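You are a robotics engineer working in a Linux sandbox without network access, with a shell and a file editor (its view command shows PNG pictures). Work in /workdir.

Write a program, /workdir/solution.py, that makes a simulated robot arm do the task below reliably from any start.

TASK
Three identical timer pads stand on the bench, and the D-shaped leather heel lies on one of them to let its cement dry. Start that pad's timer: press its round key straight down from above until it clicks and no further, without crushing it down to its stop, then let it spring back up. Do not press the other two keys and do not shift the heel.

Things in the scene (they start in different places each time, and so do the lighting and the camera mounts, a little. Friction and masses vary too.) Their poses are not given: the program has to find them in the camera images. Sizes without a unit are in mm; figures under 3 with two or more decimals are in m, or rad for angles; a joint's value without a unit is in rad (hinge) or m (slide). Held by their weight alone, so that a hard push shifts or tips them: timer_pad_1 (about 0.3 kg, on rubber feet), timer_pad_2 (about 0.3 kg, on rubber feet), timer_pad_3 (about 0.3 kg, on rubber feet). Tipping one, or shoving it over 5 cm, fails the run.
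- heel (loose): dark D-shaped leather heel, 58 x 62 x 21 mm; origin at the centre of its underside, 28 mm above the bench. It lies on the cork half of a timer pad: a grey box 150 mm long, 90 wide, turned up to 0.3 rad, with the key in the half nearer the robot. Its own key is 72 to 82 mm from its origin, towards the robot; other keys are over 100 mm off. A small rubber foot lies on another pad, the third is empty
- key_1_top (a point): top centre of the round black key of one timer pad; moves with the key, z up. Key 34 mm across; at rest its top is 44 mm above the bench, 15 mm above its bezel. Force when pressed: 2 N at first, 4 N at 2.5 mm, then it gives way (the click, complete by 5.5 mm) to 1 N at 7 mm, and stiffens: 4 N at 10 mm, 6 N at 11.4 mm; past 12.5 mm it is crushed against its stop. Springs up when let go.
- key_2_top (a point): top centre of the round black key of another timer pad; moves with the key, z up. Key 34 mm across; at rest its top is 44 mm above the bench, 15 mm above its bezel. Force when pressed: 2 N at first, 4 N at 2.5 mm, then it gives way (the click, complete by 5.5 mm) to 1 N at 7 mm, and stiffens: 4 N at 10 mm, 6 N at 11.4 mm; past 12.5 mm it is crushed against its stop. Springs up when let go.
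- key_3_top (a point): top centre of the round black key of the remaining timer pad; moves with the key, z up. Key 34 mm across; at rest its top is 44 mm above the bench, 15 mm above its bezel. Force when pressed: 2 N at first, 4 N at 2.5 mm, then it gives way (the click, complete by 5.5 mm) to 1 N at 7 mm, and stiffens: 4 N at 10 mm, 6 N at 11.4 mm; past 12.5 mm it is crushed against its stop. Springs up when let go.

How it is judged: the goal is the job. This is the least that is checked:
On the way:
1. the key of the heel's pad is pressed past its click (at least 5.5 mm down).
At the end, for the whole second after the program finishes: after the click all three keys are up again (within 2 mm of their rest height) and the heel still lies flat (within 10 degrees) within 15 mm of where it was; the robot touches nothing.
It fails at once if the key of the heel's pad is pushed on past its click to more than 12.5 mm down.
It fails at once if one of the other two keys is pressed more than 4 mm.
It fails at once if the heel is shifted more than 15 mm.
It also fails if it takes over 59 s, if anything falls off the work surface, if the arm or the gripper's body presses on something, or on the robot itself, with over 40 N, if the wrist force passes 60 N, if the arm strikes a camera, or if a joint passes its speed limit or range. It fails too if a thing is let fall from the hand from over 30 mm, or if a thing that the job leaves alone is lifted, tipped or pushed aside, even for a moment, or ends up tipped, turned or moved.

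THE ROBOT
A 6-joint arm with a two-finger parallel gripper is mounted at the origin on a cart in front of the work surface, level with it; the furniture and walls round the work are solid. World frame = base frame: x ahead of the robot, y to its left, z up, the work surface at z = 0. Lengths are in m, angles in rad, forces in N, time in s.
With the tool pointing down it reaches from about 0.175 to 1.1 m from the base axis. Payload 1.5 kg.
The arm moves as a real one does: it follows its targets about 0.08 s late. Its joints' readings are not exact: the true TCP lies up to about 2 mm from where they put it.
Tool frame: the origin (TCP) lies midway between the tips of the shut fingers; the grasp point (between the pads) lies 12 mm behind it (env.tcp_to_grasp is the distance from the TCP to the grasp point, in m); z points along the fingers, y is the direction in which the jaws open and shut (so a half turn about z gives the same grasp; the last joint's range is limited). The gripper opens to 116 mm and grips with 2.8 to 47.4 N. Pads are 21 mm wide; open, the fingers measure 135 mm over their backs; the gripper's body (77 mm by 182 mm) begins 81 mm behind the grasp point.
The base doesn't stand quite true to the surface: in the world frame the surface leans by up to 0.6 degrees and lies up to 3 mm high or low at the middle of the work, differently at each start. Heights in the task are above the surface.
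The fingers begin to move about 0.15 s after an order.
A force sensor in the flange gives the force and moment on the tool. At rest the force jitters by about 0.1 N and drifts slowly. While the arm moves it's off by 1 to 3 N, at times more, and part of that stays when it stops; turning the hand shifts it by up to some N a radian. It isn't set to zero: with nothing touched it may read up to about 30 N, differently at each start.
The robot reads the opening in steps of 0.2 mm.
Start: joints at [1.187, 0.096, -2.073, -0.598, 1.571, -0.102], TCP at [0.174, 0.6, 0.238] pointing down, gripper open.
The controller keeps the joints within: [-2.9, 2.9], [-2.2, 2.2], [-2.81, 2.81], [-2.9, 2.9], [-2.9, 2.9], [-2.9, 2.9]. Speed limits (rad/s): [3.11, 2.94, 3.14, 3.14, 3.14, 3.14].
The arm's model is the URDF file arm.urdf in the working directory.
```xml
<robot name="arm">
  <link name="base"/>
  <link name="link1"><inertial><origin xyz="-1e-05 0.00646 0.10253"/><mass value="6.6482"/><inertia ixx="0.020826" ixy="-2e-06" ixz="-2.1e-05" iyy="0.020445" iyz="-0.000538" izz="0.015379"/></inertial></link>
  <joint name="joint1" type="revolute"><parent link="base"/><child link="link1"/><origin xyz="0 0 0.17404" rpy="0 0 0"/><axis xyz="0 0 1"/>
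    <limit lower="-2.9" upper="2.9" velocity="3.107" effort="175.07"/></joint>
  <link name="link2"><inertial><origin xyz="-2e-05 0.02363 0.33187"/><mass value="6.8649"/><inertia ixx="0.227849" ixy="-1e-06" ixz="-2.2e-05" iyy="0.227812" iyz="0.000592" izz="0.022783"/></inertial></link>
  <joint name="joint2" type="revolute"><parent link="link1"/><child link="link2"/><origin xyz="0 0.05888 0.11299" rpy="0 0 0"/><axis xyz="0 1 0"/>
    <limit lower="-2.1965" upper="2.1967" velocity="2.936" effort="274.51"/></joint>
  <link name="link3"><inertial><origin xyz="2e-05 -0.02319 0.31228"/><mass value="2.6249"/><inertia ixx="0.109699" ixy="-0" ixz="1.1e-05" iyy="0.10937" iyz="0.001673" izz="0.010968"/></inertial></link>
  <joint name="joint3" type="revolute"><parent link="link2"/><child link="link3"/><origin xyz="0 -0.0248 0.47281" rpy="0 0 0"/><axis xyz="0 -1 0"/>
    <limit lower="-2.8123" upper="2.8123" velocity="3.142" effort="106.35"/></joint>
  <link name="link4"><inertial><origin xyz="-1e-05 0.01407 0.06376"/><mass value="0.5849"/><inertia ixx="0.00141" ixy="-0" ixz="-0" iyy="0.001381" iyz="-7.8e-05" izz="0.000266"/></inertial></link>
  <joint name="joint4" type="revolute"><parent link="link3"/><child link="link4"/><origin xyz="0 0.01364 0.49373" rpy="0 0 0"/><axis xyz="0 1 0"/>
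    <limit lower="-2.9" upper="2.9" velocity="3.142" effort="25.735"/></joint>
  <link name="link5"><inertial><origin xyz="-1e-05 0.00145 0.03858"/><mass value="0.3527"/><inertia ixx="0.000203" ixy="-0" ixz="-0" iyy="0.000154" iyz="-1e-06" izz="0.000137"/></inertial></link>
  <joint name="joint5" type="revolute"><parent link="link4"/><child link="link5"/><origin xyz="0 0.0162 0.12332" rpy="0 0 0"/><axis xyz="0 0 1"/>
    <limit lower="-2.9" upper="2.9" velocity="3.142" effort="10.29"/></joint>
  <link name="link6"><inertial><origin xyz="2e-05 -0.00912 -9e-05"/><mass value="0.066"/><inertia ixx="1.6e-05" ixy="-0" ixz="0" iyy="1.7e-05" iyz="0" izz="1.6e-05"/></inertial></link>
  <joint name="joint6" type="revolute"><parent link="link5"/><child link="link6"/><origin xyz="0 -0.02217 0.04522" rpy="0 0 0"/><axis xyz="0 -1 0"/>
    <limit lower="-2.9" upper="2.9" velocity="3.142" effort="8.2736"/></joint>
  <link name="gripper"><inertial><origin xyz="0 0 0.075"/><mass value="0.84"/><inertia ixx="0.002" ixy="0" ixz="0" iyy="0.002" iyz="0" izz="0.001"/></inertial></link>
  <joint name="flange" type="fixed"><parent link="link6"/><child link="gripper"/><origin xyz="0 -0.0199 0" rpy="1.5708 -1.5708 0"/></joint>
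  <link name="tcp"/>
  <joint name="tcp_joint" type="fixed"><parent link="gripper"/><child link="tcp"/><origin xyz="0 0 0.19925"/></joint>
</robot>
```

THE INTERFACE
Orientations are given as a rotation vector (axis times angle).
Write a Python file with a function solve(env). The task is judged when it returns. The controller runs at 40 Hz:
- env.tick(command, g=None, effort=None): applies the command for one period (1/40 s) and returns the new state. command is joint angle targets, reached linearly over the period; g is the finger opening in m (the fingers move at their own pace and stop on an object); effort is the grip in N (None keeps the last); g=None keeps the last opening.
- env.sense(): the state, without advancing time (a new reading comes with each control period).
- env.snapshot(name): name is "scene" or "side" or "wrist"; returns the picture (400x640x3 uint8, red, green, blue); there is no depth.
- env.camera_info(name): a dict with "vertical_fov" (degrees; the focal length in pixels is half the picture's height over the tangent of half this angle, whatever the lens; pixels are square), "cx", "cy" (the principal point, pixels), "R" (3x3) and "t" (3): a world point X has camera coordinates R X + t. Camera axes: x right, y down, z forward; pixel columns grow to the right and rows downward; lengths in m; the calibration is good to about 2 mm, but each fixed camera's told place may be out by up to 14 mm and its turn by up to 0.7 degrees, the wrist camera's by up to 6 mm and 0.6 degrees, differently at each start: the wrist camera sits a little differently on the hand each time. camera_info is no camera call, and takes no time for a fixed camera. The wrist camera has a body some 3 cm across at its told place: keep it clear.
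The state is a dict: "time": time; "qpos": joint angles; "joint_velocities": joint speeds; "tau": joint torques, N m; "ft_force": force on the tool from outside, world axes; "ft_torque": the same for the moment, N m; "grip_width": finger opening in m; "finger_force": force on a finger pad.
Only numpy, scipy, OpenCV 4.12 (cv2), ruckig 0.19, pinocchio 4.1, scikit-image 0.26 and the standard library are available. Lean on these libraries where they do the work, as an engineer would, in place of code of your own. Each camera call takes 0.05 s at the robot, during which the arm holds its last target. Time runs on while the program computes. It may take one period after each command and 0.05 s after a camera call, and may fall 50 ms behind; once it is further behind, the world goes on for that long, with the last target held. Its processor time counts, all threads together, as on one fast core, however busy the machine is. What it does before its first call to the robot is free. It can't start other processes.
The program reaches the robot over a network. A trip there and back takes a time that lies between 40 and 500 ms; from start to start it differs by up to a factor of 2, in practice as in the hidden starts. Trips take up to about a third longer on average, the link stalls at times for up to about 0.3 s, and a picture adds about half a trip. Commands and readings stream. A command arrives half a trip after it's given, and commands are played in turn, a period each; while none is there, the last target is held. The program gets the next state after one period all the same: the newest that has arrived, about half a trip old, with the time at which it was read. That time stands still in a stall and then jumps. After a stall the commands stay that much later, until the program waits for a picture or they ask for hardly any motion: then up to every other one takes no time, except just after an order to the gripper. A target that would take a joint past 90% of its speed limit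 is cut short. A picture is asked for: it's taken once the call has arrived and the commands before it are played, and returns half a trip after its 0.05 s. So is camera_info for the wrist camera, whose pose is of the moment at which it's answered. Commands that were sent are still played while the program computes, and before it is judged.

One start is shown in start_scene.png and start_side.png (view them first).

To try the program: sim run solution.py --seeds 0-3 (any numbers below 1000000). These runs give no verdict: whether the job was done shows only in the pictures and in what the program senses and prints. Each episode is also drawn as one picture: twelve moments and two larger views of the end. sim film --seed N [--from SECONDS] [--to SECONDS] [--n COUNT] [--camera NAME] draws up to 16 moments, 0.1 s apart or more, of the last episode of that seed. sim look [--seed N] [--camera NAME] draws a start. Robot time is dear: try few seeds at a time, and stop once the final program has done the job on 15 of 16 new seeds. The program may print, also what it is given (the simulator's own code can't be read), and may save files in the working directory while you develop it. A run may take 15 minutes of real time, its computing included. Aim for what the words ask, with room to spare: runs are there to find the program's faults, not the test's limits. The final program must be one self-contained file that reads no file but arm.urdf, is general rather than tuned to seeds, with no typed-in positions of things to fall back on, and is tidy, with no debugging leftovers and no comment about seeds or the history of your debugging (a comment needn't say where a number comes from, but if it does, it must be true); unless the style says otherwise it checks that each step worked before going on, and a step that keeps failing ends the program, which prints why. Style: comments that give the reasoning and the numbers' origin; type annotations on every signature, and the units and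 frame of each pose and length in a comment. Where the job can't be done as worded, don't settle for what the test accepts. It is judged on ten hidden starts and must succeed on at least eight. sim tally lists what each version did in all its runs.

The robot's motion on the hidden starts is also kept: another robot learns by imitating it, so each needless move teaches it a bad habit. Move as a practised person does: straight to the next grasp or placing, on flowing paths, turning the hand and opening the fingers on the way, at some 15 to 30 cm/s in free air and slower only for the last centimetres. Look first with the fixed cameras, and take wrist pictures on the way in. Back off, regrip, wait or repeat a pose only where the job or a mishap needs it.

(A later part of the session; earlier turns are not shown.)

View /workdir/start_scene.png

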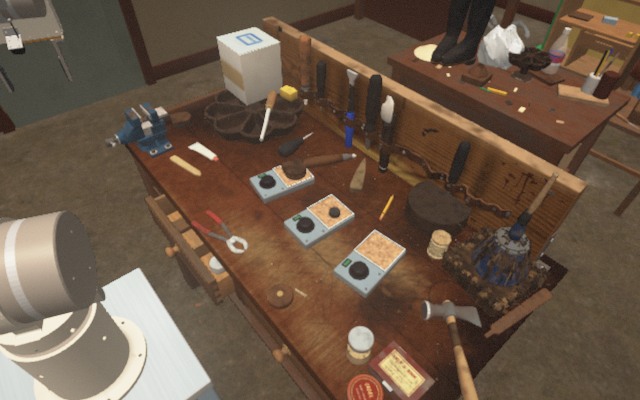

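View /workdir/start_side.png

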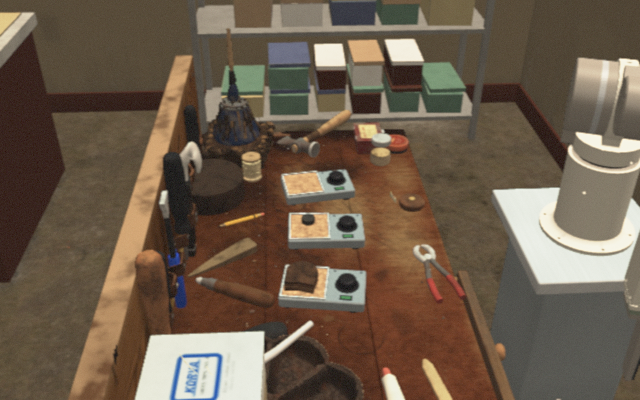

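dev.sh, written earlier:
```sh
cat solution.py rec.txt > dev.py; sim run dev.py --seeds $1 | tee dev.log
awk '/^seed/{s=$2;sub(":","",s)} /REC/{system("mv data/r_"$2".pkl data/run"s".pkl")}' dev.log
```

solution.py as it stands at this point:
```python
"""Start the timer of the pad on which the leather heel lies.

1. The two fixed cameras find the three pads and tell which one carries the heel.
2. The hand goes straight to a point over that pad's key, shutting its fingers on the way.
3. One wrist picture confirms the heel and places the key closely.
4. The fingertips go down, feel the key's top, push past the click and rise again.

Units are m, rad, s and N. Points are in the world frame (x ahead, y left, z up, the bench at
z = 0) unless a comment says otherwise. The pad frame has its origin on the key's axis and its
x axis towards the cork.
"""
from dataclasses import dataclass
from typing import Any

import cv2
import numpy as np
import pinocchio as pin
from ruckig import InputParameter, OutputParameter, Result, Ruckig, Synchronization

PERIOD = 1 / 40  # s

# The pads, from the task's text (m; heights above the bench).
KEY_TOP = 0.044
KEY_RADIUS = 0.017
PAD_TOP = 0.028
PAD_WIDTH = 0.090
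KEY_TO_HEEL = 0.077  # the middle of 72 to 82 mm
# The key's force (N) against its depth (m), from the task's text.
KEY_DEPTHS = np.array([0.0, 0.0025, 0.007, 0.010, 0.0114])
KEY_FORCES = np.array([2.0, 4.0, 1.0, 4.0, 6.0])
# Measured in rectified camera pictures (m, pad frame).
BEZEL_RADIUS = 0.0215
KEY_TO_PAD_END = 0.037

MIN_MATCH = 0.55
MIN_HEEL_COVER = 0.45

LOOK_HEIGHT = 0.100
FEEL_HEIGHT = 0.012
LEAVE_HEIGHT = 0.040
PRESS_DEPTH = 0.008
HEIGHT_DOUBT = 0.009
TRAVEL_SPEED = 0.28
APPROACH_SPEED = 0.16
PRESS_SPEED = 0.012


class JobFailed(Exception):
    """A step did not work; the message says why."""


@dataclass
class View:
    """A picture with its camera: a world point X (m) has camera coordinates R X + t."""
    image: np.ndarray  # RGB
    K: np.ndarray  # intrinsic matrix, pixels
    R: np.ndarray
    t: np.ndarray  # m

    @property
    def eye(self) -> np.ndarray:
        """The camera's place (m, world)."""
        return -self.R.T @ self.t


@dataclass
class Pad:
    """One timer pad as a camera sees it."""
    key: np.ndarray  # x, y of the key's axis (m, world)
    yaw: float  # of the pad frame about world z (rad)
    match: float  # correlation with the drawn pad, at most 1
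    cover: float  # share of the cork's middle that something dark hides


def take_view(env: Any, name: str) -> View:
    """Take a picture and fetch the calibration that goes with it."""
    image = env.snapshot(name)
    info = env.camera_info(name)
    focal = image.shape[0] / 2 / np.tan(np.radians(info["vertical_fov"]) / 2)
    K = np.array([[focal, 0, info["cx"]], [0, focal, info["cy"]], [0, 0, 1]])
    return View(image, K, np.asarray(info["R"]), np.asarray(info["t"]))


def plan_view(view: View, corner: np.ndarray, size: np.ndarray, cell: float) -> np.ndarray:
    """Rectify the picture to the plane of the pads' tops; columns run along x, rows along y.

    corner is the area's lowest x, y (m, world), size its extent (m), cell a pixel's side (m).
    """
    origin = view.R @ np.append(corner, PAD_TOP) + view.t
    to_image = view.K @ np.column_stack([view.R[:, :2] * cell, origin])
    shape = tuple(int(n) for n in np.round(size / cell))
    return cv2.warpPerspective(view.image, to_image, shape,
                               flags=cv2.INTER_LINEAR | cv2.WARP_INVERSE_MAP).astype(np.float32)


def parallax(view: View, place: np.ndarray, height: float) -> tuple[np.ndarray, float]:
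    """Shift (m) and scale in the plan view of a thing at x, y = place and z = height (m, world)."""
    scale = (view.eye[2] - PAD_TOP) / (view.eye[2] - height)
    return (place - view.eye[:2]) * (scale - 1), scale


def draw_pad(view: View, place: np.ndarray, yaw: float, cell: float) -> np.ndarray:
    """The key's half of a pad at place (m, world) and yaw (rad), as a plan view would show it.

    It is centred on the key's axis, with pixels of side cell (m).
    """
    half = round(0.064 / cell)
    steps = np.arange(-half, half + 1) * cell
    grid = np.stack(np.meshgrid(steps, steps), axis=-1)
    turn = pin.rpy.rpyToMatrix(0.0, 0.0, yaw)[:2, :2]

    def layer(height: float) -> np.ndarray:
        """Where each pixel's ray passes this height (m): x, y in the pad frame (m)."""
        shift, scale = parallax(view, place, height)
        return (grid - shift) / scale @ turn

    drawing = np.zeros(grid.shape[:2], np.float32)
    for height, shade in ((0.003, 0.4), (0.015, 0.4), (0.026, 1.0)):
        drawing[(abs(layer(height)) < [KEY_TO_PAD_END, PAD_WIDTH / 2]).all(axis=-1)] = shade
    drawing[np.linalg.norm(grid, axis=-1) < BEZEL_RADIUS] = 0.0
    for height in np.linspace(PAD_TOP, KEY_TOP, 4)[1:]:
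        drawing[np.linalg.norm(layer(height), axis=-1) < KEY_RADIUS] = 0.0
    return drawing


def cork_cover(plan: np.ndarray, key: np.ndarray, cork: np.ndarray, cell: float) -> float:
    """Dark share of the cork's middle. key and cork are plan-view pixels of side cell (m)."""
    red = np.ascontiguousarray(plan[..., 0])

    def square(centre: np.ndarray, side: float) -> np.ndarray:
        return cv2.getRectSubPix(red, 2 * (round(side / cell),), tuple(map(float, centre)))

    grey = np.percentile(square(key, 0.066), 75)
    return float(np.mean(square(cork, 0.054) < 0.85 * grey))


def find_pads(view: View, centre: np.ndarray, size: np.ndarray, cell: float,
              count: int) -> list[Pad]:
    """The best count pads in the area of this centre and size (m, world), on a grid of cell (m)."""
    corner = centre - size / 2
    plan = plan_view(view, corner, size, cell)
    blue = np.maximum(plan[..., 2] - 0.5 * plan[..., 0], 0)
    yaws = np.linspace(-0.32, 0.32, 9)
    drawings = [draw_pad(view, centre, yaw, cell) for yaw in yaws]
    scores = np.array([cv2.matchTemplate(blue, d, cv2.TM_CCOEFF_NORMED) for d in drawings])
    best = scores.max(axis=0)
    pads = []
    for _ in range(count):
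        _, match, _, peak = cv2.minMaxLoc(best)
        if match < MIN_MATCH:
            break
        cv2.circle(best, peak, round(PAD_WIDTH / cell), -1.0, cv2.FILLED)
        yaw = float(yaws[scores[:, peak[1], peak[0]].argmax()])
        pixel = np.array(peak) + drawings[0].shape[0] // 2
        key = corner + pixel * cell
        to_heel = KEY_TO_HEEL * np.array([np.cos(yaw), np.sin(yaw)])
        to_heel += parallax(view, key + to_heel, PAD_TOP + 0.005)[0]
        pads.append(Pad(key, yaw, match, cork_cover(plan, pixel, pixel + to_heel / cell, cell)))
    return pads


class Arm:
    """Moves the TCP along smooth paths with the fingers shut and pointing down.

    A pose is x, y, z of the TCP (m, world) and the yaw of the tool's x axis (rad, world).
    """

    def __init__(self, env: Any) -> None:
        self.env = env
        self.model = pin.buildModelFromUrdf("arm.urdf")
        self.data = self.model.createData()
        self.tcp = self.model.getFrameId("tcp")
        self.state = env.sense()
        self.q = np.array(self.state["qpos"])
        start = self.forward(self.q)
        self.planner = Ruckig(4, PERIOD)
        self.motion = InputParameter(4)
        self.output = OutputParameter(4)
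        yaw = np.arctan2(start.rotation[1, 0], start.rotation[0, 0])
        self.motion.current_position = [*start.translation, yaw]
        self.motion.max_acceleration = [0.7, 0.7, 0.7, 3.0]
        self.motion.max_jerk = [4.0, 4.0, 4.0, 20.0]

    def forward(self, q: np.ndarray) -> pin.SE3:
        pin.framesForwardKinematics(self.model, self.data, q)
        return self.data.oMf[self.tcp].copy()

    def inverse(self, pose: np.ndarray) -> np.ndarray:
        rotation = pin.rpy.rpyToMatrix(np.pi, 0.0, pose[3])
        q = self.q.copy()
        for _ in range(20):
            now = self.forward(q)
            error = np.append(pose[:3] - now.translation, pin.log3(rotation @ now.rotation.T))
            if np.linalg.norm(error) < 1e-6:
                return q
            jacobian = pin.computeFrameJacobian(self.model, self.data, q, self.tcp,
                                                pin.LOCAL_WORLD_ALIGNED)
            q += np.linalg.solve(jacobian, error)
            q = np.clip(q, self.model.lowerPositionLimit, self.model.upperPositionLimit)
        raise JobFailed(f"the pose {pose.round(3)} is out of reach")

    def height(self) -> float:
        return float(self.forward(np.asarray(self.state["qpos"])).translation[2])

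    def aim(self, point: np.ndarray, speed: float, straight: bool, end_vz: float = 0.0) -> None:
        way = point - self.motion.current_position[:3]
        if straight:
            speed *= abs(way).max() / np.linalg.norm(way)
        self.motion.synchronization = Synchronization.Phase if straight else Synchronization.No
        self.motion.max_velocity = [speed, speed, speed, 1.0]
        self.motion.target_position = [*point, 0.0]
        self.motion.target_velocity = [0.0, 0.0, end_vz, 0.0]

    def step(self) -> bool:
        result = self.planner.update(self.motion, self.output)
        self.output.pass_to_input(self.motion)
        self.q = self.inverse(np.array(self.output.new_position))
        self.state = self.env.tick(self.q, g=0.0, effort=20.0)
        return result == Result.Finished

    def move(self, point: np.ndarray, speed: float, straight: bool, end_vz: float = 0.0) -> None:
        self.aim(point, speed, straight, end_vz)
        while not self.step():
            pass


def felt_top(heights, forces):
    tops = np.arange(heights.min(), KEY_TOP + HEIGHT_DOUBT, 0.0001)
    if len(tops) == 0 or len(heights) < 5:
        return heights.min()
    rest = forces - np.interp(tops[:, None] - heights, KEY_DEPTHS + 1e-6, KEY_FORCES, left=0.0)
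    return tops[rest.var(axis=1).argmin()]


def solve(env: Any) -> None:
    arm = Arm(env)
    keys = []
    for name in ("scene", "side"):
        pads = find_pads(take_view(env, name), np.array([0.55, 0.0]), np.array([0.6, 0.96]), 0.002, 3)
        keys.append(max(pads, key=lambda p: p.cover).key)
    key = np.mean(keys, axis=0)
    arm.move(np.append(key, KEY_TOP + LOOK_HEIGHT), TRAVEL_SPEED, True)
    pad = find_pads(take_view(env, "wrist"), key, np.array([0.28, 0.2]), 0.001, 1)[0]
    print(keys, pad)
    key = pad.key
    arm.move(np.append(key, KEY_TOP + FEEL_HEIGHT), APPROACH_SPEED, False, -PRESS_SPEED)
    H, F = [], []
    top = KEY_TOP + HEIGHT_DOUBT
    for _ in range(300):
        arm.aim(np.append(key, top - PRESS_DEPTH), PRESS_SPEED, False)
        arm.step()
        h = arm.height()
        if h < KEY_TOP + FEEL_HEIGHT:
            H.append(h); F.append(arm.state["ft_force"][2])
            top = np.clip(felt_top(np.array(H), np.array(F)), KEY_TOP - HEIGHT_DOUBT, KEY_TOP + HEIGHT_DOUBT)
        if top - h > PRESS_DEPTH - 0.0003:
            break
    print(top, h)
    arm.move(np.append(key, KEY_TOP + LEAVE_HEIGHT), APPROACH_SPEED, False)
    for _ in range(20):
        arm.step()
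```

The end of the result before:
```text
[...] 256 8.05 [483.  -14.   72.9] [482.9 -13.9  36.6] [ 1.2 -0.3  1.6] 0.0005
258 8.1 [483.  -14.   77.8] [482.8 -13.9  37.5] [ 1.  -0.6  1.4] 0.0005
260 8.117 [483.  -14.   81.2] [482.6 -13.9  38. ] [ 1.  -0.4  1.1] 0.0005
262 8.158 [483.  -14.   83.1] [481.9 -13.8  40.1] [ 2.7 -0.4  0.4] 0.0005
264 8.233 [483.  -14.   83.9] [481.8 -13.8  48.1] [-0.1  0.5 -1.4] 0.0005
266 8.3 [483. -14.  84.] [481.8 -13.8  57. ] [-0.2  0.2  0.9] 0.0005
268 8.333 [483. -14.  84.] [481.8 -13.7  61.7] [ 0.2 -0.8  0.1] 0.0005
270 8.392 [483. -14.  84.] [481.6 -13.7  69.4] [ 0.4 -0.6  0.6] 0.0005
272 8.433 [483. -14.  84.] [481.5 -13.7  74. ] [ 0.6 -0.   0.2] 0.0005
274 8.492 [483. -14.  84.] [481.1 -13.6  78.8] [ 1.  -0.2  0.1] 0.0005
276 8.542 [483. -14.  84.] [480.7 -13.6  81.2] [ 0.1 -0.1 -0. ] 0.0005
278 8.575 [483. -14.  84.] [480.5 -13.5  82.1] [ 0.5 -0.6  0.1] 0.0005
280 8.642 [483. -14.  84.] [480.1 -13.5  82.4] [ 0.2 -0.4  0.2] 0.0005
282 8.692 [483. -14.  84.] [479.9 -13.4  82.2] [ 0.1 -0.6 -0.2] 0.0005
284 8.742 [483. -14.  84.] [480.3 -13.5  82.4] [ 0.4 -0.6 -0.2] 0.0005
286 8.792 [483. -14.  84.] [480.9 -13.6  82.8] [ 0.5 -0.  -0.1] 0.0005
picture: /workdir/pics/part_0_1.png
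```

```bash
cd /workdir; python - <<'E'
import pickle,numpy as np,cv2,solution as S
def cc(plan,key,cork,cell):
    red=np.ascontiguousarray(plan[...,0]);sq=lambda c,s:cv2.getRectSubPix(red,2*(round(s/cell),),tuple(map(float,c)))
    g=np.percentile(sq(key,.066),75);return (round(float(g)),(np.percentile(sq(cork,.054),[10,50,75])/g).round(2).tolist())
S.cork_cover=cc
for s in range(8):
    d=pickle.load(open(f'data/s{s}.pkl','rb'))
    class E: snapshot=lambda n:d[n]; camera_info=lambda n:d[n+'_i']
    for n in('scene','side'): print(sorted([p.cover for p in S.find_pads(S.take_view(E,n),np.array([.55,0]),np.array([.6,.96]),.002,3)],key=lambda c:c[1][1]))
for s,k in((1,[.485,-.019]),(2,[.486,.196])):
    L=pickle.load(open(f'data/run{s}.pkl','rb'))
    class E: snapshot=lambda n:L['pics'][2][1]; camera_info=lambda n:L['infos'][2][1]
    print(S.find_pads(S.take_view(E,'w'),np.array(k),np.array([.34,.6]),.001,3))
E
```

View /workdir/pics/part_0_1.png

```text
[(171, [0.4, 0.49, 0.53]), (170, [0.44, 1.1, 1.17]), (169, [1.12, 1.17, 1.2])]
[(192, [0.37, 0.46, 0.51]), (193, [0.39, 1.11, 1.15]), (193, [1.09, 1.14, 1.17])]
[(170, [0.45, 0.52, 0.55]), (168, [0.46, 1.41, 1.43]), (169, [1.39, 1.42, 1.43])]
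[(166, [0.43, 0.52, 0.57]), (166, [0.45, 1.41, 1.44]), (166, [1.4, 1.44, 1.45])]
[(175, [0.34, 0.44, 0.47]), (175, [0.4, 1.22, 1.28]), (174, [1.22, 1.27, 1.29])]
[(186, [0.4, 0.47, 0.54]), (185, [0.38, 1.21, 1.24]), (185, [1.2, 1.23, 1.25])]
[(181, [0.36, 0.48, 0.51]), (182, [0.41, 1.19, 1.24]), (180, [1.2, 1.25, 1.27])]
[(182, [0.35, 0.48, 0.52]), (182, [0.4, 1.17, 1.24]), (183, [1.18, 1.23, 1.25])]
[(163, [0.41, 0.47, 0.5]), (164, [0.44, 1.13, 1.21]), (164, [1.11, 1.19, 1.23])]
[(175, [0.41, 0.48, 0.51]), (175, [0.42, 1.09, 1.17]), (176, [1.1, 1.17, 1.21])]
[(161, [0.44, 0.51, 0.54]), (163, [0.45, 1.36, 1.43]), (162, [1.35, 1.44, 1.47])]
[(155, [0.39, 0.5, 0.55]), (155, [0.43, 1.41, 1.48]), (155, [1.39, 1.46, 1.5])]
[(169, [0.43, 0.5, 0.53]), (171, [0.45, 1.17, 1.22]), (170, [1.18, 1.23, 1.25])]
[(170, [0.38, 0.46, 0.5]), (170, [0.4, 1.17, 1.24]), (169, [1.18, 1.24, 1.27])]
[(169, [0.45, 0.51, 0.56]), (170, [0.46, 1.25, 1.31]), (169, [1.24, 1.31, 1.33])]
[(165, [0.39, 0.49, 0.55]), (165, [0.41, 1.26, 1.33]), (167, [1.23, 1.31, 1.34])]
[Pad(key=array([ 0.483, -0.014]), yaw=0.32, match=0.8546136021614075, cover=(186, [0.57, 0.63, 0.67])), Pad(key=array([ 0.496, -0.189]), yaw=-0.16, match=0.847602367401123, cover=(185, [0.67, 1.31, 1.33])), Pad(key=array([0.496, 0.193]), yaw=0.15999999999999998, match=0.8247808814048767, cover=(183, [1.3, 1.33, 1.34]))]
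[Pad(key=array([0.475, 0.176]), yaw=-0.16, match=0.8444120287895203, cover=(221, [0.42, 0.5, 0.56])), Pad(key=array([0.501, 0.021]), yaw=-0.32, match=0.8185482621192932, cover=(219, [0.38, 1.11, 1.12]))]
```

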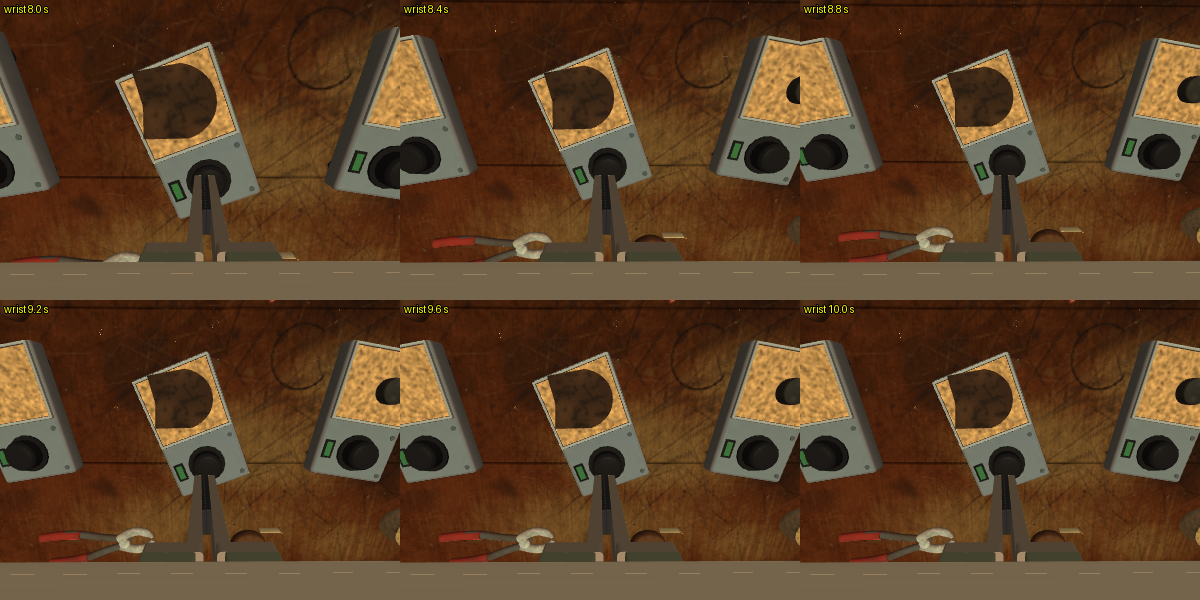

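```bash
cd /workdir; cat > solution.py <<'E'
"""Start the timer of the pad on which the leather heel lies.

1. The two fixed cameras find the pads and tell which one carries the heel.
2. The hand goes straight to a point over that pad's key, shutting its fingers on the way.
3. One wrist picture confirms the heel and places the key closely.
4. The fingertips go down, feel the key's top, push just past the click and rise again.

Units are m, rad, s and N. Points are in the world frame (x ahead, y left, z up, the bench at
z = 0) unless a comment says otherwise. The pad frame has its origin on the key's axis and its
x axis towards the cork.
"""
from dataclasses import dataclass
from typing import Any

import cv2
import numpy as np
import pinocchio as pin
from ruckig import InputParameter, OutputParameter, Result, Ruckig, Synchronization

PERIOD = 1 / 40  # s, the controller's
ATTEMPTS = 3  # for a step that fails

# The pads, from the task's text (m; heights are above the bench).
KEY_TOP = 0.044
KEY_RADIUS = 0.017
PAD_TOP = 0.028
PAD_WIDTH = 0.090
KEY_TO_HEEL = 0.077  # the middle of 72 to 82 mm
PAD_YAWS = np.linspace(-0.32, 0.32, 9)  # rad about world z; spans the 0.3 a pad may be turned
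KEY_DEPTHS = np.array([0.0, 0.0025, 0.007, 0.010, 0.0114])  # m below the key's rest height
KEY_FORCES = np.array([2.0, 4.0, 1.0, 4.0, 6.0])  # N at those depths
# Read off rectified camera pictures (m, pad frame).
BEZEL_RADIUS = 0.0215
KEY_TO_PAD_END = 0.037

# The part of the bench that the fixed cameras search: centre and extent in x, y (m, world).
BENCH_CENTRE = np.array([0.55, 0.0])
BENCH_SIZE = np.array([0.60, 0.96])
# The wrist camera's search (m, world x, y) holds the cork but no neighbouring pad's key.
CLOSE_SIZE = np.array([0.30, 0.24])
MIN_MATCH = 0.60  # in trial pictures pads scored 0.69 or more, clutter 0.53 or less
MIN_HEEL_COVER = 0.60  # there the heel hid about 0.9 of the cork's middle, the rubber foot 0.3
SAME_KEY = 0.07  # m; each fixed camera may misplace a key by some 30 mm (14 mm and 0.7 degrees)

# Heights of the TCP above KEY_TOP (m).
LOOK_HEIGHT = 0.100  # from here the wrist camera sees the whole key past the fingertips
FEEL_HEIGHT = 0.011  # the slow stroke starts here, to learn the force's zero before contact
LEAVE_HEIGHT = 0.040  # well clear of key and heel
HEIGHT_DOUBT = 0.008  # either way: the bench's height 3 mm, its lean 3 mm, the joints 2 mm
# Depths below the key's felt top (m). The click is complete by 5.5 mm, the stop is at 12.5 mm.
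CLICKED_DEPTH = 0.0065
PRESS_DEPTH = 0.0075
MAX_PUSH = 8.0  # N; twice what the key takes, so something else is under the fingers

# Speeds of the TCP (m/s).
TRAVEL_SPEED = 0.28
APPROACH_SPEED = 0.16
PRESS_SPEED = 0.010  # covers PRESS_DEPTH in 0.75 s, about a slow network trip plus the arm's lag
RELEASE_SPEED = 0.020  # slow enough for the key to keep up, so that its return can be felt


class JobFailed(Exception):
    """A step did not work; the message says why."""


# ---------------------------------------------------------------------------------------- seeing

@dataclass
class View:
    """A picture with the camera that took it."""
    image: np.ndarray  # RGB
    K: np.ndarray  # intrinsic matrix (pixels)
    pose: pin.SE3  # of the camera (m, world)


@dataclass
class Pad:
    """One timer pad as a camera sees it."""
    key: np.ndarray  # x, y of the key's axis (m, world)
    match: float  # correlation with the drawn pad, at most 1
    cover: float  # share of the cork's middle that something dark hides


def camera_pose(info: dict[str, Any]) -> pin.SE3:
    """The camera's pose (m, world) according to its camera_info."""
    return pin.SE3(np.asarray(info["R"]), np.asarray(info["t"])).inverse()


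def make_view(image: np.ndarray, info: dict[str, Any], pose: pin.SE3) -> View:
    """Join a picture with its lens and the camera's pose (m, world) when it was taken."""
    focal = image.shape[0] / 2 / np.tan(np.radians(info["vertical_fov"]) / 2)
    K = np.array([[focal, 0, info["cx"]], [0, focal, info["cy"]], [0, 0, 1]])
    return View(image, K, pose)


def plan_view(view: View, corner: np.ndarray, size: np.ndarray, cell: float) -> np.ndarray:
    """Rectify the picture to the plane of the pads' tops; columns run along x, rows along y.

    corner is the area's lowest x, y (m, world), size its extent (m), cell a pixel's side (m).
    """
    to_camera = view.pose.inverse()
    origin = to_camera.act(np.append(corner, PAD_TOP))
    to_image = view.K @ np.column_stack([to_camera.rotation[:, :2] * cell, origin])
    shape = tuple(int(n) for n in np.round(size / cell))
    return cv2.warpPerspective(view.image, to_image, shape,
                               flags=cv2.INTER_LINEAR | cv2.WARP_INVERSE_MAP).astype(np.float32)


def parallax(view: View, place: np.ndarray, height: float) -> tuple[np.ndarray, float]:
    """Shift (m) and scale in the plan view of a thing at x, y = place, z = height (m, world)."""
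    eye = view.pose.translation
    scale = (eye[2] - PAD_TOP) / (eye[2] - height)
    return (place - eye[:2]) * (scale - 1), scale


def draw_pad(view: View, place: np.ndarray, yaw: float, cell: float) -> np.ndarray:
    """The key's half of a pad at place (m, world) and yaw (rad), as a plan view would show it.

    That half looks the same on every pad, whatever lies on the cork. The drawing is centred on
    the key's axis and has pixels of side cell (m).
    """
    half = round(0.064 / cell)  # 64 mm each way leaves a dark border round the pad
    steps = np.arange(-half, half + 1) * cell
    grid = np.stack(np.meshgrid(steps, steps), axis=-1)
    turn = pin.rpy.rpyToMatrix(0.0, 0.0, yaw)[:2, :2]

    def layer(height: float) -> np.ndarray:
        """Where each pixel's ray passes this height (m, world): x, y in the pad frame (m)."""
        shift, scale = parallax(view, place, height)
        return (grid - shift) / scale @ turn

    # Slices from the bottom up: the box's dim walls, its light lid, the black bezel and key.
    drawing = np.zeros(grid.shape[:2], np.float32)
    for height, shade in ((0.003, 0.4), (0.015, 0.4), (0.026, 1.0)):
        drawing[(abs(layer(height)) < [KEY_TO_PAD_END, PAD_WIDTH / 2]).all(axis=-1)] = shade
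    drawing[np.linalg.norm(grid, axis=-1) < BEZEL_RADIUS] = 0.0
    for height in np.linspace(PAD_TOP, KEY_TOP, 4)[1:]:
        drawing[np.linalg.norm(layer(height), axis=-1) < KEY_RADIUS] = 0.0
    return drawing


def cork_cover(plan: np.ndarray, key: np.ndarray, cork: np.ndarray, cell: float) -> float:
    """Dark share of the cork's middle. key and cork are plan-view pixels of side cell (m)."""
    red = np.ascontiguousarray(plan[..., 0])

    def square(centre: np.ndarray, side: float) -> np.ndarray:
        """The red values in a square of this side (m) round a plan-view pixel."""
        return cv2.getRectSubPix(red, 2 * (round(side / cell),), tuple(map(float, centre)))

    # The lid round the key is the yardstick, which cancels the lighting: in trial pictures cork
    # had about 1.1 times its red or more, leather and rubber under 0.7 times.
    lid = np.percentile(square(key, 0.066), 75)
    return float(np.mean(square(cork, 0.054) < 0.85 * lid))  # a little smaller than the heel


def find_pads(view: View, centre: np.ndarray, size: np.ndarray, cell: float) -> list[Pad]:
    """Up to three pads in the area of this centre and size (m, world), on a grid of cell (m)."""
    corner = centre - size / 2
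    plan = plan_view(view, corner, size, cell)
    # Blue less half the red is high on the grey box and low on wood, cork, leather and key.
    grey = np.maximum(plan[..., 2] - 0.5 * plan[..., 0], 0)
    drawings = [draw_pad(view, centre, yaw, cell) for yaw in PAD_YAWS]
    scores = np.array([cv2.matchTemplate(grey, d, cv2.TM_CCOEFF_NORMED) for d in drawings])
    best = scores.max(axis=0)
    pads = []
    for _ in range(3):
        _, match, _, peak = cv2.minMaxLoc(best)
        if match < MIN_MATCH:
            break
        cv2.circle(best, peak, round(PAD_WIDTH / cell), -1.0, cv2.FILLED)  # pads don't overlap
        yaw = PAD_YAWS[scores[:, peak[1], peak[0]].argmax()]
        pixel = np.array(peak) + drawings[0].shape[0] // 2
        key = corner + pixel * cell
        to_heel = KEY_TO_HEEL * np.array([np.cos(yaw), np.sin(yaw)])
        # A slanting camera sees the heel lean away from it: aim 5 mm up into its body.
        to_heel += parallax(view, key + to_heel, PAD_TOP + 0.005)[0]
        pads.append(Pad(key, match, cork_cover(plan, pixel, pixel + to_heel / cell, cell)))
    return pads


def heel_pad(pads: list[Pad]) -> Pad | None:
    """The pad that carries the heel; None unless exactly one seems to."""
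    covered = [pad for pad in pads if pad.cover > MIN_HEEL_COVER]
    return covered[0] if len(covered) == 1 else None


def survey(env: Any) -> np.ndarray:
    """Rough x, y (m, world) of the heel's key, from the fixed cameras."""
    for _ in range(ATTEMPTS):
        found = []
        for name in ("scene", "side"):
            info = env.camera_info(name)
            view = make_view(env.snapshot(name), info, camera_pose(info))
            pad = heel_pad(find_pads(view, BENCH_CENTRE, BENCH_SIZE, cell=0.002))
            if pad is not None:
                found.append(pad)
        if found:
            # One camera's word is enough to set off: the wrist camera has to confirm it.
            best = max(found, key=lambda pad: pad.match)
            return np.mean([pad.key for pad in found
                            if np.linalg.norm(pad.key - best.key) < SAME_KEY], axis=0)
    raise JobFailed("the fixed cameras do not show which pad carries the heel")


# ---------------------------------------------------------------------------------------- moving

class Arm:
    """Moves the TCP along smooth paths with the fingers shut and pointing down.

    A pose is x, y, z of the TCP (m, world) and the yaw of the tool's x axis (rad, world). Every
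    goal has yaw 0, so the hand turns roughly with the base and the wrist camera ends up over
    the heel, where the fingers hide neither heel nor key.
    """

    def __init__(self, env: Any) -> None:
        self.env = env
        self.model = pin.buildModelFromUrdf("arm.urdf")
        self.data = self.model.createData()
        self.tcp = self.model.getFrameId("tcp")
        self.q = np.array(env.sense()["qpos"])  # the last joint targets (rad)
        start = self.forward(self.q)
        self.point = start.translation  # the newest reading of the TCP (m, world)
        self.felt: dict[float, tuple[float, float]] = {}  # time: TCP z (m), upward force (N)
        # Asking for the camera's mount (m, tool frame) now saves a network trip in mid-motion.
        self.lens = env.camera_info("wrist")
        self.mount = start.inverse() * camera_pose(self.lens)
        self.planner = Ruckig(4, PERIOD)
        self.motion = InputParameter(4)
        self.output = OutputParameter(4)
        yaw = np.arctan2(start.rotation[1, 0], start.rotation[0, 0])
        self.motion.current_position = [*start.translation, yaw]
        # Gentle, because the arm strays some mm from its path when it speeds up or brakes hard.
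        self.motion.max_acceleration = [0.6, 0.6, 0.35, 3.0]  # m/s^2 and rad/s^2
        self.motion.max_jerk = [3.0, 3.0, 2.0, 20.0]  # m/s^3 and rad/s^3

    def forward(self, q: np.ndarray) -> pin.SE3:
        """The tool frame (m, world) at joint angles q (rad)."""
        pin.framesForwardKinematics(self.model, self.data, np.asarray(q))
        return self.data.oMf[self.tcp].copy()

    def inverse(self, pose: np.ndarray) -> np.ndarray:
        """Joint angles (rad) for a pose (m and rad, world), by Newton steps from the last."""
        rotation = pin.rpy.rpyToMatrix(np.pi, 0.0, pose[3])
        q = self.q
        for _ in range(20):
            now = self.forward(q)
            error = np.append(pose[:3] - now.translation, pin.log3(rotation @ now.rotation.T))
            if np.linalg.norm(error) < 1e-6:
                return q
            jacobian = pin.computeFrameJacobian(self.model, self.data, q, self.tcp,
                                                pin.LOCAL_WORLD_ALIGNED)
            q = np.clip(q + np.linalg.solve(jacobian, error),
                        self.model.lowerPositionLimit, self.model.upperPositionLimit)
        raise JobFailed(f"the pose {pose.round(3)} is out of reach")

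    def aim(self, point: np.ndarray, speed: float, end_vz: float = 0.0,
            straight: bool = False) -> None:
        """Head for point (m, world) at speed (m/s), to arrive with upward speed end_vz (m/s).

        Unless the path is to be straight, each axis goes at its own pace: a small sideways
        correction is then over early in a descent, and the rest is vertical.
        """
        if straight:
            way = point - self.motion.current_position[:3]
            speed *= abs(way).max() / np.linalg.norm(way)  # the limits are per axis
        self.motion.synchronization = Synchronization.Phase if straight else Synchronization.No
        self.motion.max_velocity = [speed, speed, speed, 1.0]
        self.motion.target_position = [*point, 0.0]
        self.motion.target_velocity = [0.0, 0.0, end_vz, 0.0]

    def step(self) -> bool:
        """Command one period of the motion and note the reading; True once all of it is sent."""
        result = self.planner.update(self.motion, self.output)
        self.output.pass_to_input(self.motion)
        self.q = self.inverse(np.array(self.output.new_position))
        state = self.env.tick(self.q, g=0.0, effort=20.0)  # a middling grip keeps the tips shut
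        self.point = self.forward(state["qpos"]).translation
        # Keyed by time, so that a reading repeated during a stall counts once.
        self.felt[state["time"]] = (self.point[2], state["ft_force"][2])
        return result == Result.Finished

    def move(self, point: np.ndarray, speed: float, end_vz: float = 0.0,
             straight: bool = False) -> None:
        """Send the whole motion to point (m, world); the arguments are those of aim."""
        self.aim(point, speed, end_vz, straight)
        while not self.step():
            pass

    def confirm_arrival(self) -> None:
        """Check that the readings come within 10 mm of the goal, allowing 2 s for the link."""
        goal = np.array(self.motion.target_position[:3])  # m, world
        for _ in range(round(2.0 / PERIOD)):
            if np.linalg.norm(self.point - goal) < 0.010:
                return
            self.step()
        raise JobFailed(f"the hand is at {self.point.round(3)} instead of {goal.round(3)}")

    def wrist_view(self) -> View:
        """A wrist picture, which is taken at the end of the motion sent so far."""
        image = self.env.snapshot("wrist")
        self.step()
        self.confirm_arrival()
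        # The target stands in for the hand's pose: unlike a reading, it cannot be stale.
        return make_view(image, self.lens, self.forward(self.q) * self.mount)

    def felt_below(self, height: float) -> tuple[np.ndarray, np.ndarray]:
        """The noted TCP heights (m, world) under this height, and their upward forces (N)."""
        heights, forces = np.array(list(self.felt.values())).T
        return heights[heights < height], forces[heights < height]


# -------------------------------------------------------------------------------------- pressing

def fit_key(heights: np.ndarray, forces: np.ndarray) -> tuple[float, float]:
    """Slide the key's force curve along a stroke's heights (m, world) and forces (N).

    Returns the height of the key's top (m, world) and the sensor's zero (N) that fit best.
    Before contact the top comes out just under the lowest height reached. Unlike a threshold,
    the fit needs no fixed zero and gets over a stray reading as more come in.
    """
    tops = np.arange(heights.min() - 0.00005, heights.max(), 0.0001)
    rest = forces - np.interp(tops[:, None] - heights, KEY_DEPTHS, KEY_FORCES, left=0.0)
    best = rest.var(axis=1).argmin()
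    return float(tops[best]), float(rest[best].mean())


def push_between(depths: np.ndarray, pushes: np.ndarray, start: float, end: float) -> float:
    """The median push (N) between two depths of the key (m); NaN if there is no reading."""
    chosen = pushes[(depths > start) & (depths < end)]
    return float(np.median(chosen)) if chosen.size else np.nan


def locate_key(arm: Arm, rough: np.ndarray) -> np.ndarray:
    """x, y (m, world) of the heel's key from a wrist picture, given its rough x, y."""
    pad = heel_pad(find_pads(arm.wrist_view(), rough, CLOSE_SIZE, cell=0.001))
    if pad is None:
        raise JobFailed("the wrist camera does not show the heel's pad under the hand")
    return pad.key


def press(arm: Arm, key: np.ndarray) -> tuple[float, float]:
    """Push the key at x, y (m, world) past its click; returns fit_key's top (m) and zero (N).

    Readings come too late to stop on the click itself. So the target is never more than
    PRESS_DEPTH under the highest place where the key's top can still be: however long the link
    stalls, the key is not crushed.
    """
    arm.move(np.append(key, KEY_TOP + FEEL_HEIGHT), APPROACH_SPEED, end_vz=-PRESS_SPEED)
    arm.felt.clear()
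    highest, lowest = KEY_TOP + HEIGHT_DOUBT, KEY_TOP - HEIGHT_DOUBT
    top = highest
    for _ in range(round(7.0 / PERIOD)):  # s; over twice what the longest stroke takes
        arm.aim(np.append(key, min(top, highest) - PRESS_DEPTH), PRESS_SPEED)
        sent = arm.step()
        heights, forces = arm.felt_below(KEY_TOP + FEEL_HEIGHT)
        if not heights.size:
            continue
        top, zero = fit_key(heights, forces)
        depths, pushes = top - heights, forces - zero
        if pushes[-1] > MAX_PUSH:
            raise JobFailed(f"the fingers met something hard ({pushes[-1]:.0f} N)")
        if top < lowest:
            raise JobFailed("the fingers felt no key")
        if sent and depths[-1] > CLICKED_DEPTH:
            # The click is the force giving way: by over 2 N on the key's curve; ask for 1 N.
            peak = push_between(depths, pushes, 0.001, 0.004)
            trough = push_between(depths, pushes, 0.006, 0.009)
            if peak - trough > 1.0:
                print(f"Clicked: the key's top was felt at z = {1000 * top:.1f} mm, and its "
                      f"force gave way from {peak:.1f} N to {trough:.1f} N.")
                return top, zero
    raise JobFailed("no click was felt")


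def release(arm: Arm, key: np.ndarray, top: float, zero: float) -> None:
    """Rise off the key at x, y (m, world) and check that it follows; top and zero as in press."""
    arm.felt.clear()
    arm.move(np.append(key, top), RELEASE_SPEED, end_vz=RELEASE_SPEED)
    arm.move(np.append(key, KEY_TOP + LEAVE_HEIGHT), APPROACH_SPEED)
    arm.confirm_arrival()
    heights, forces = arm.felt_below(top)
    # Back over its click the spring pushes with 2 to 4 N; a key stuck down would not push at all.
    push = push_between(top - heights, forces - zero, 0.0005, 0.004)
    if not push > 1.0:
        raise JobFailed("the key was not felt to spring back")
    print(f"Released: from {1000 * (top - heights.min()):.1f} mm down the key followed the "
          f"fingers up with {push:.1f} N, and the hand is clear.")


def start_timer(env: Any) -> None:
    """Do the job; a failed look or press is tried again from a new wrist picture."""
    arm = Arm(env)
    key = survey(env)  # x, y (m, world)
    arm.move(np.append(key, KEY_TOP + LOOK_HEIGHT), TRAVEL_SPEED, straight=True)
    for _ in range(ATTEMPTS):
        try:
            key = locate_key(arm, key)
            top, zero = press(arm, key)
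        except JobFailed as fault:
            print(f"Attempt failed: {fault}.")
            arm.move(np.append(key, KEY_TOP + LOOK_HEIGHT), APPROACH_SPEED)
        else:
            release(arm, key, top, zero)
            return
    raise JobFailed(f"no click in {ATTEMPTS} attempts")


def solve(env: Any) -> None:
    """Start the timer of the heel's pad, or print why that did not work."""
    try:
        start_timer(env)
    except JobFailed as fault:
        print(f"Stopped: {fault}.")
E
sed -i 's/_,info,st=\[x for x in L\[.infos.\] if x\[0\]==.wrist.\]\[0\]/&/' pl.py
sh dev.sh 4-7; python pl.py 4 5 6 7
```

View /workdir/o.png

```text
seed 4: ran (11.17 s)
  peaks (forces smoothed over 0.04 s; joint_speed as a share of its limit): {'wrist_N': 4.76, 'joint_speed': 0.18}
  printed:
    Clicked: the key's top was felt at z = 47.3 mm, and its force gave way from 3.9 N to 0.8 N.
    Released: from 7.6 mm down the key followed the fingers up with 2.9 N, and the hand is clear.
    REC 64358643
seed 5: ran (11.89 s)
  peaks (forces smoothed over 0.04 s; joint_speed as a share of its limit): {'wrist_N': 4.49, 'joint_speed': 0.24}
  printed:
    Clicked: the key's top was felt at z = 42.2 mm, and its force gave way from 3.9 N to 1.4 N.
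    Released: from 7.7 mm down the key followed the fingers up with 3.3 N, and the hand is clear.
    REC 65991799
seed 6: ran (11.82 s)
  peaks (forces smoothed over 0.04 s; joint_speed as a share of its limit): {'wrist_N': 5.22, 'joint_speed': 0.23}
  printed:
    Clicked: the key's top was felt at z = 46.6 mm, and its force gave way from 3.7 N to 1.2 N.
    Released: from 7.6 mm down the key followed the fingers up with 2.5 N, and the hand is clear.
    REC 67127841
seed 7: ran (13.59 s)
  peaks (forces smoothed over 0.04 s; joint_speed as a share of its limit): {'wrist_N': 4.63, 'joint_speed': 0.22}
  printed:
    Clicked: the key's top was felt at z = 44.4 mm, and its force gave way from 3.8 N to 1.4 N.
    Released: from 7.7 mm down the key followed the fingers up with 2.4 N, and the hand is clear.
    REC 68839218
seed 4 drawn, picture: /workdir/pics/film_14_4.png
seed 5 drawn, picture: /workdir/pics/film_14_5.png
seed 6 drawn, picture: /workdir/pics/film_14_6.png
seed 7 drawn, picture: /workdir/pics/film_14_7.png
4 run
```

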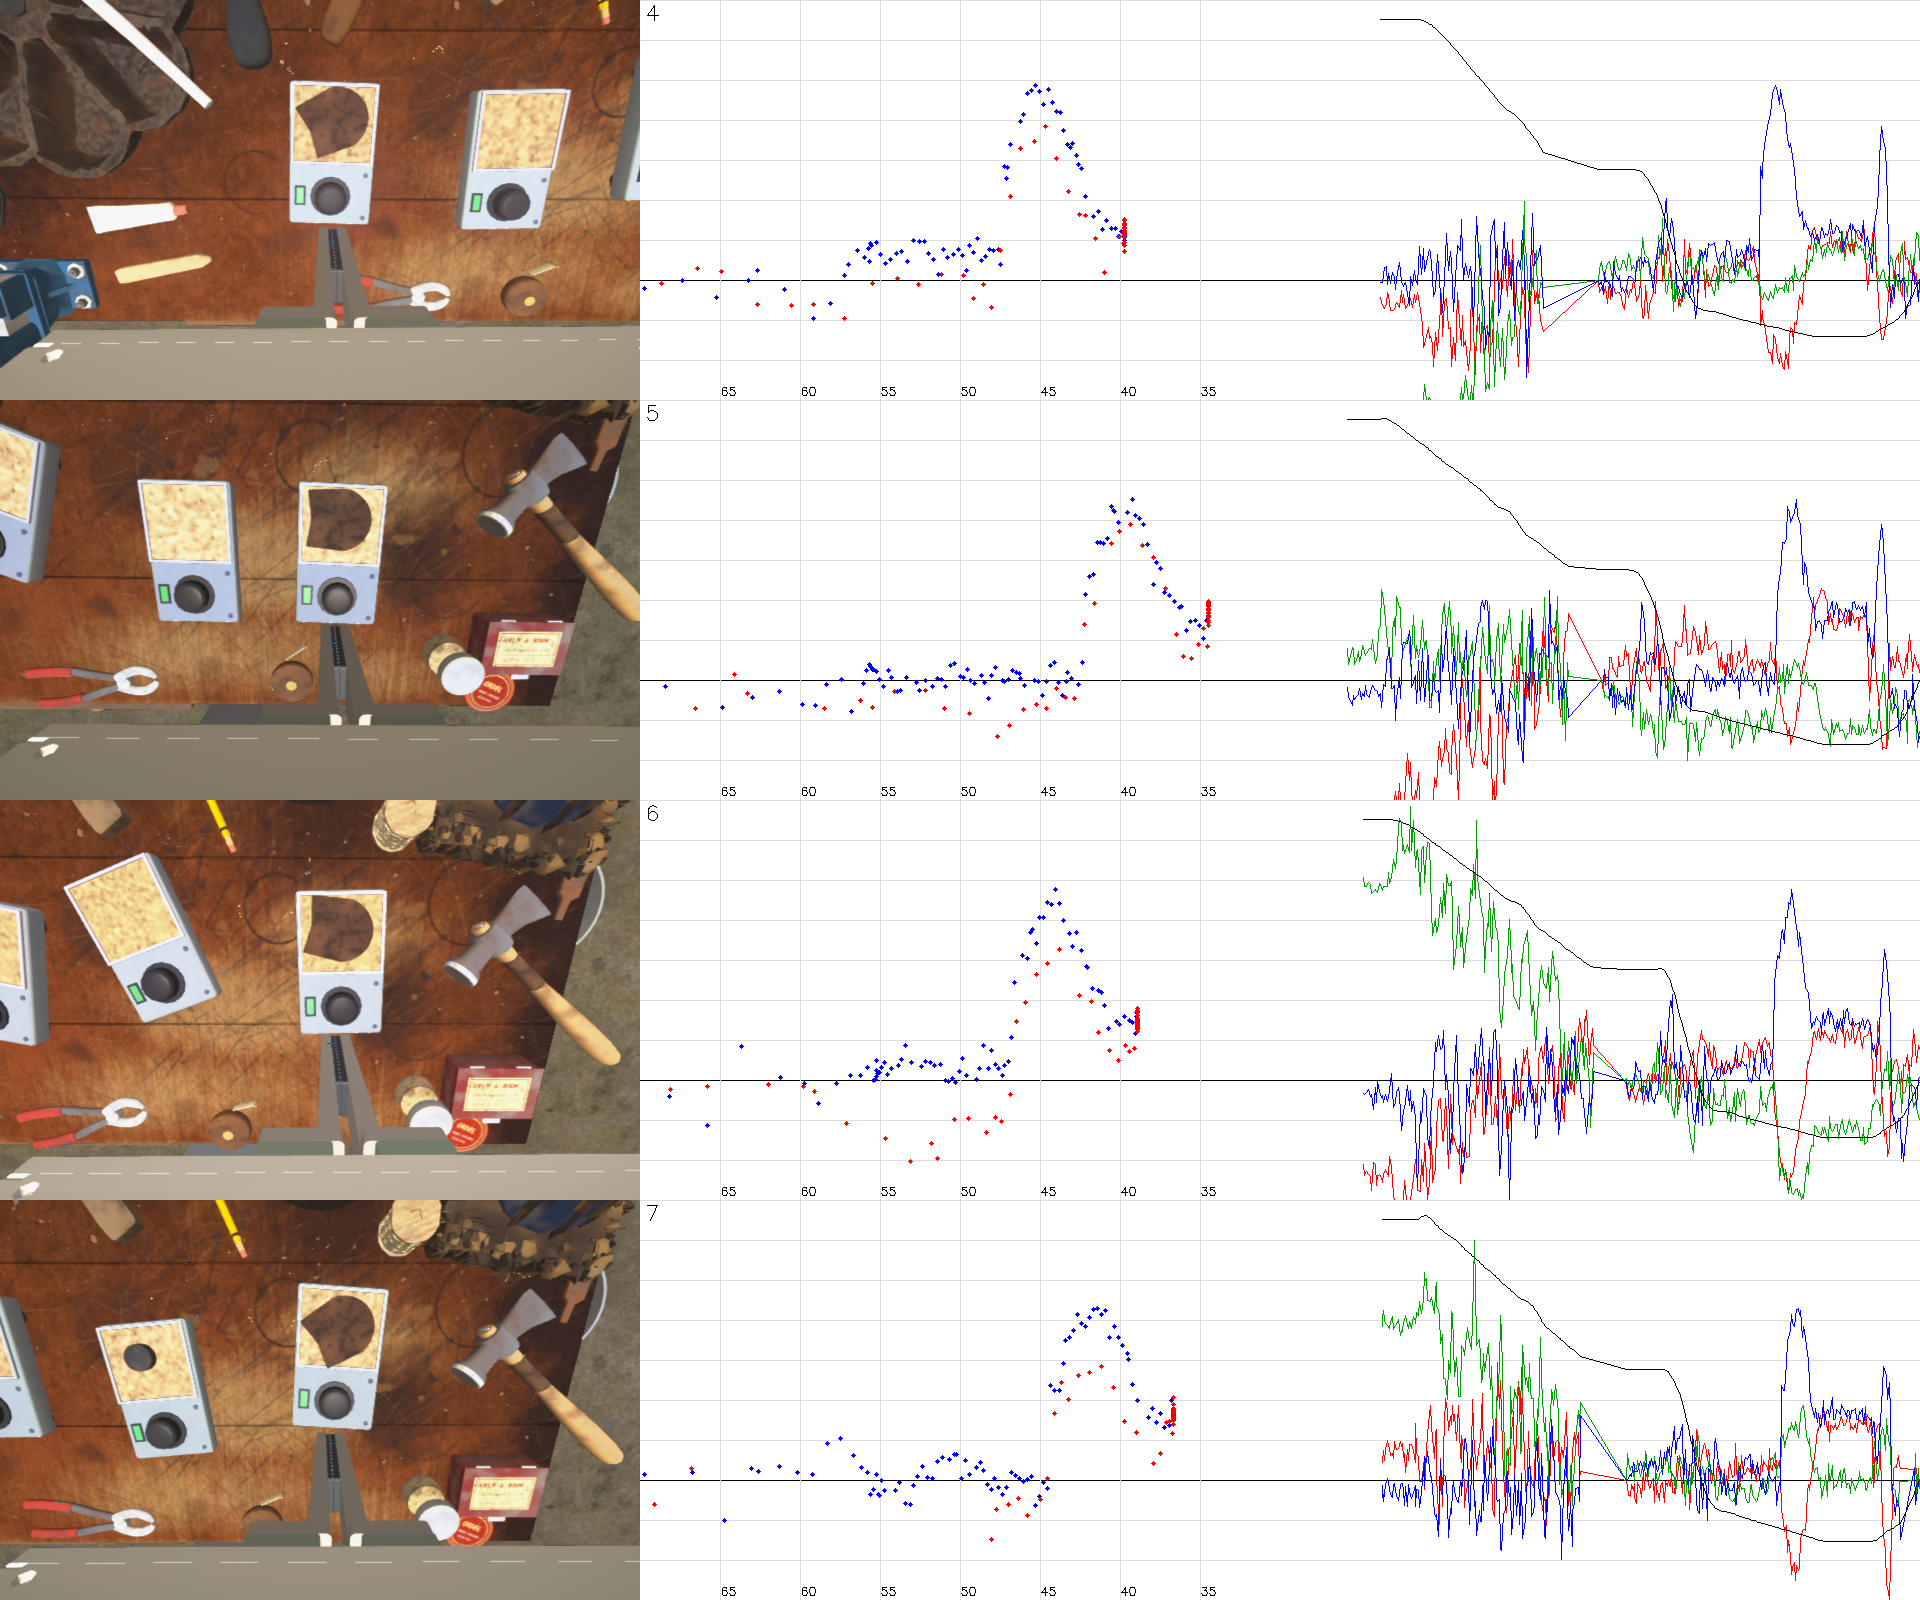

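```bash
cd /workdir; python - <<'E'
s=open('solution.py').read()
s=s.replace('''CLICKED_DEPTH = 0.0065
PRESS_DEPTH = 0.0075
''','''SURE_DEPTH = 0.003  # by here the force has stepped up and peaked, which fixes the top's height
CLICKED_DEPTH = 0.006
PRESS_DEPTH = 0.0075  # where the key is softest, just past the click
''')
a=s.index("def press(");b=s.index("def solve(")
s=s[:a]+'''def feel_top(arm: Arm, key: np.ndarray) -> float:
    """Go down onto the key at x, y (m, world) until its top's height (m, world) is sure.

    Readings come too late to stop on the click itself. So the target is never more than
    PRESS_DEPTH under the highest place where the key's top can still be: however long the link
    stalls, the key is not crushed.
    """
    arm.move(np.append(key, KEY_TOP + FEEL_HEIGHT), APPROACH_SPEED, end_vz=-PRESS_SPEED)
    arm.felt.clear()
    highest, lowest = KEY_TOP + HEIGHT_DOUBT, KEY_TOP - HEIGHT_DOUBT
    top = highest
    for _ in range(round(7.0 / PERIOD)):  # 7 s: about twice what the longest stroke takes
        arm.aim(np.append(key, min(top, highest) - PRESS_DEPTH), PRESS_SPEED)
        arm.step()
        heights, forces = arm.felt_below(KEY_TOP + FEEL_HEIGHT)
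        if not heights.size:
            continue
        top, zero = fit_key(heights, forces)
        if forces[-1] - zero > MAX_PUSH:
            raise JobFailed(f"the fingers met something hard ({forces[-1] - zero:.0f} N)")
        if top < lowest:
            break
        if top < highest and top - heights[-1] > SURE_DEPTH:
            return top
    raise JobFailed("the fingers felt no key")


def press(arm: Arm, key: np.ndarray) -> None:
    """Push the key at x, y (m, world) past its click and rise clear, in one unbroken stroke."""
    top = feel_top(arm, key)  # m, world
    arm.move(np.append(key, top - PRESS_DEPTH), PRESS_SPEED)
    arm.move(np.append(key, top), RELEASE_SPEED, end_vz=RELEASE_SPEED)
    arm.move(np.append(key, KEY_TOP + LEAVE_HEIGHT), APPROACH_SPEED)
    arm.confirm_arrival()


def check_stroke(heights: np.ndarray, forces: np.ndarray) -> bool:
    """Judge a stroke by its heights (m, world) and forces (N), down and up again.

    Raises if the key did not click; otherwise tells whether it sprang back.
    """
    turn = heights.argmin() + 1
    top, zero = fit_key(heights[:turn], forces[:turn])
    depths, pushes = top - heights, forces - zero
    peak = push_between(depths[:turn], pushes[:turn], 0.001, 0.004)
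    trough = push_between(depths[:turn], pushes[:turn], CLICKED_DEPTH, 0.009)
    back = push_between(depths[turn:], pushes[turn:], 0.0005, 0.004)
    print(f"Key top at z = {1000 * top:.1f} mm, pressed {1000 * depths.max():.1f} mm; force "
          f"{peak:.1f} N at first, {trough:.1f} N at the bottom, {back:.1f} N coming back.")
    # The click is the force giving way, by over 2 N on the key's curve; ask for half of that.
    if not peak - trough > 1.0:
        raise JobFailed("no click was felt")
    # Back over its click the spring pushes with 2 to 4 N; a key stuck down would not push at all.
    return back > 1.0


def start_timer(env: Any) -> None:
    """Do the job; a failed look or press is tried again from a new wrist picture."""
    arm = Arm(env)
    key = survey(env)  # x, y (m, world)
    arm.move(np.append(key, KEY_TOP + LOOK_HEIGHT), TRAVEL_SPEED, straight=True)
    for _ in range(ATTEMPTS):
        try:
            key = locate_key(arm, key)
            press(arm, key)
            sprang_back = check_stroke(*arm.felt_below(KEY_TOP + FEEL_HEIGHT))
        except JobFailed as fault:
            print(f"Attempt failed: {fault}.")
            arm.move(np.append(key, KEY_TOP + LOOK_HEIGHT), APPROACH_SPEED)
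            continue
        if not sprang_back:  # the timer has been started, so the key is not pressed again
            raise JobFailed("the key clicked but was not felt to spring back")
        print("Done: the key clicked and sprang back, and the hand is clear.")
        return
    raise JobFailed(f"no click in {ATTEMPTS} attempts")


'''+s[b:]
open('solution.py','w').write(s)
E
sim run solution.py --seeds 100-103
```

```text
seed 100: ran (11.8 s)
  peaks (forces smoothed over 0.04 s; joint_speed as a share of its limit): {'wrist_N': 4.73, 'joint_speed': 0.22}
  printed:
    Key top at z = 44.2 mm, pressed 8.0 mm; force 3.6 N at first, 1.4 N at the bottom, 2.6 N coming back.
    Done: the key clicked and sprang back, and the hand is clear.
seed 101: ran (11.59 s)
  peaks (forces smoothed over 0.04 s; joint_speed as a share of its limit): {'wrist_N': 4.89, 'joint_speed': 0.21}
  printed:
    Key top at z = 42.2 mm, pressed 7.9 mm; force 4.0 N at first, 1.1 N at the bottom, 2.1 N coming back.
    Done: the key clicked and sprang back, and the hand is clear.
seed 102: ran (12.37 s)
  peaks (forces smoothed over 0.04 s; joint_speed as a share of its limit): {'wrist_N': 4.51, 'joint_speed': 0.21}
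  printed:
    Key top at z = 42.9 mm, pressed 7.8 mm; force 3.8 N at first, 1.2 N at the bottom, 2.8 N coming back.
    Done: the key clicked and sprang back, and the hand is clear.
seed 103: ran (11.76 s)
  peaks (forces smoothed over 0.04 s; joint_speed as a share of its limit): {'wrist_N': 4.49, 'joint_speed': 0.23}
  printed:
    Key top at z = 42.0 mm, pressed 7.9 mm; force 3.7 N at first, 1.4 N at the bottom, 2.1 N coming back.
    Done: the key clicked and sprang back, and the hand is clear.
seed 100 drawn, picture: /workdir/pics/film_18_100.png
seed 101 drawn, picture: /workdir/pics/film_18_101.png
seed 102 drawn, picture: /workdir/pics/film_18_102.png
seed 103 drawn, picture: /workdir/pics/film_18_103.png
4 run
```

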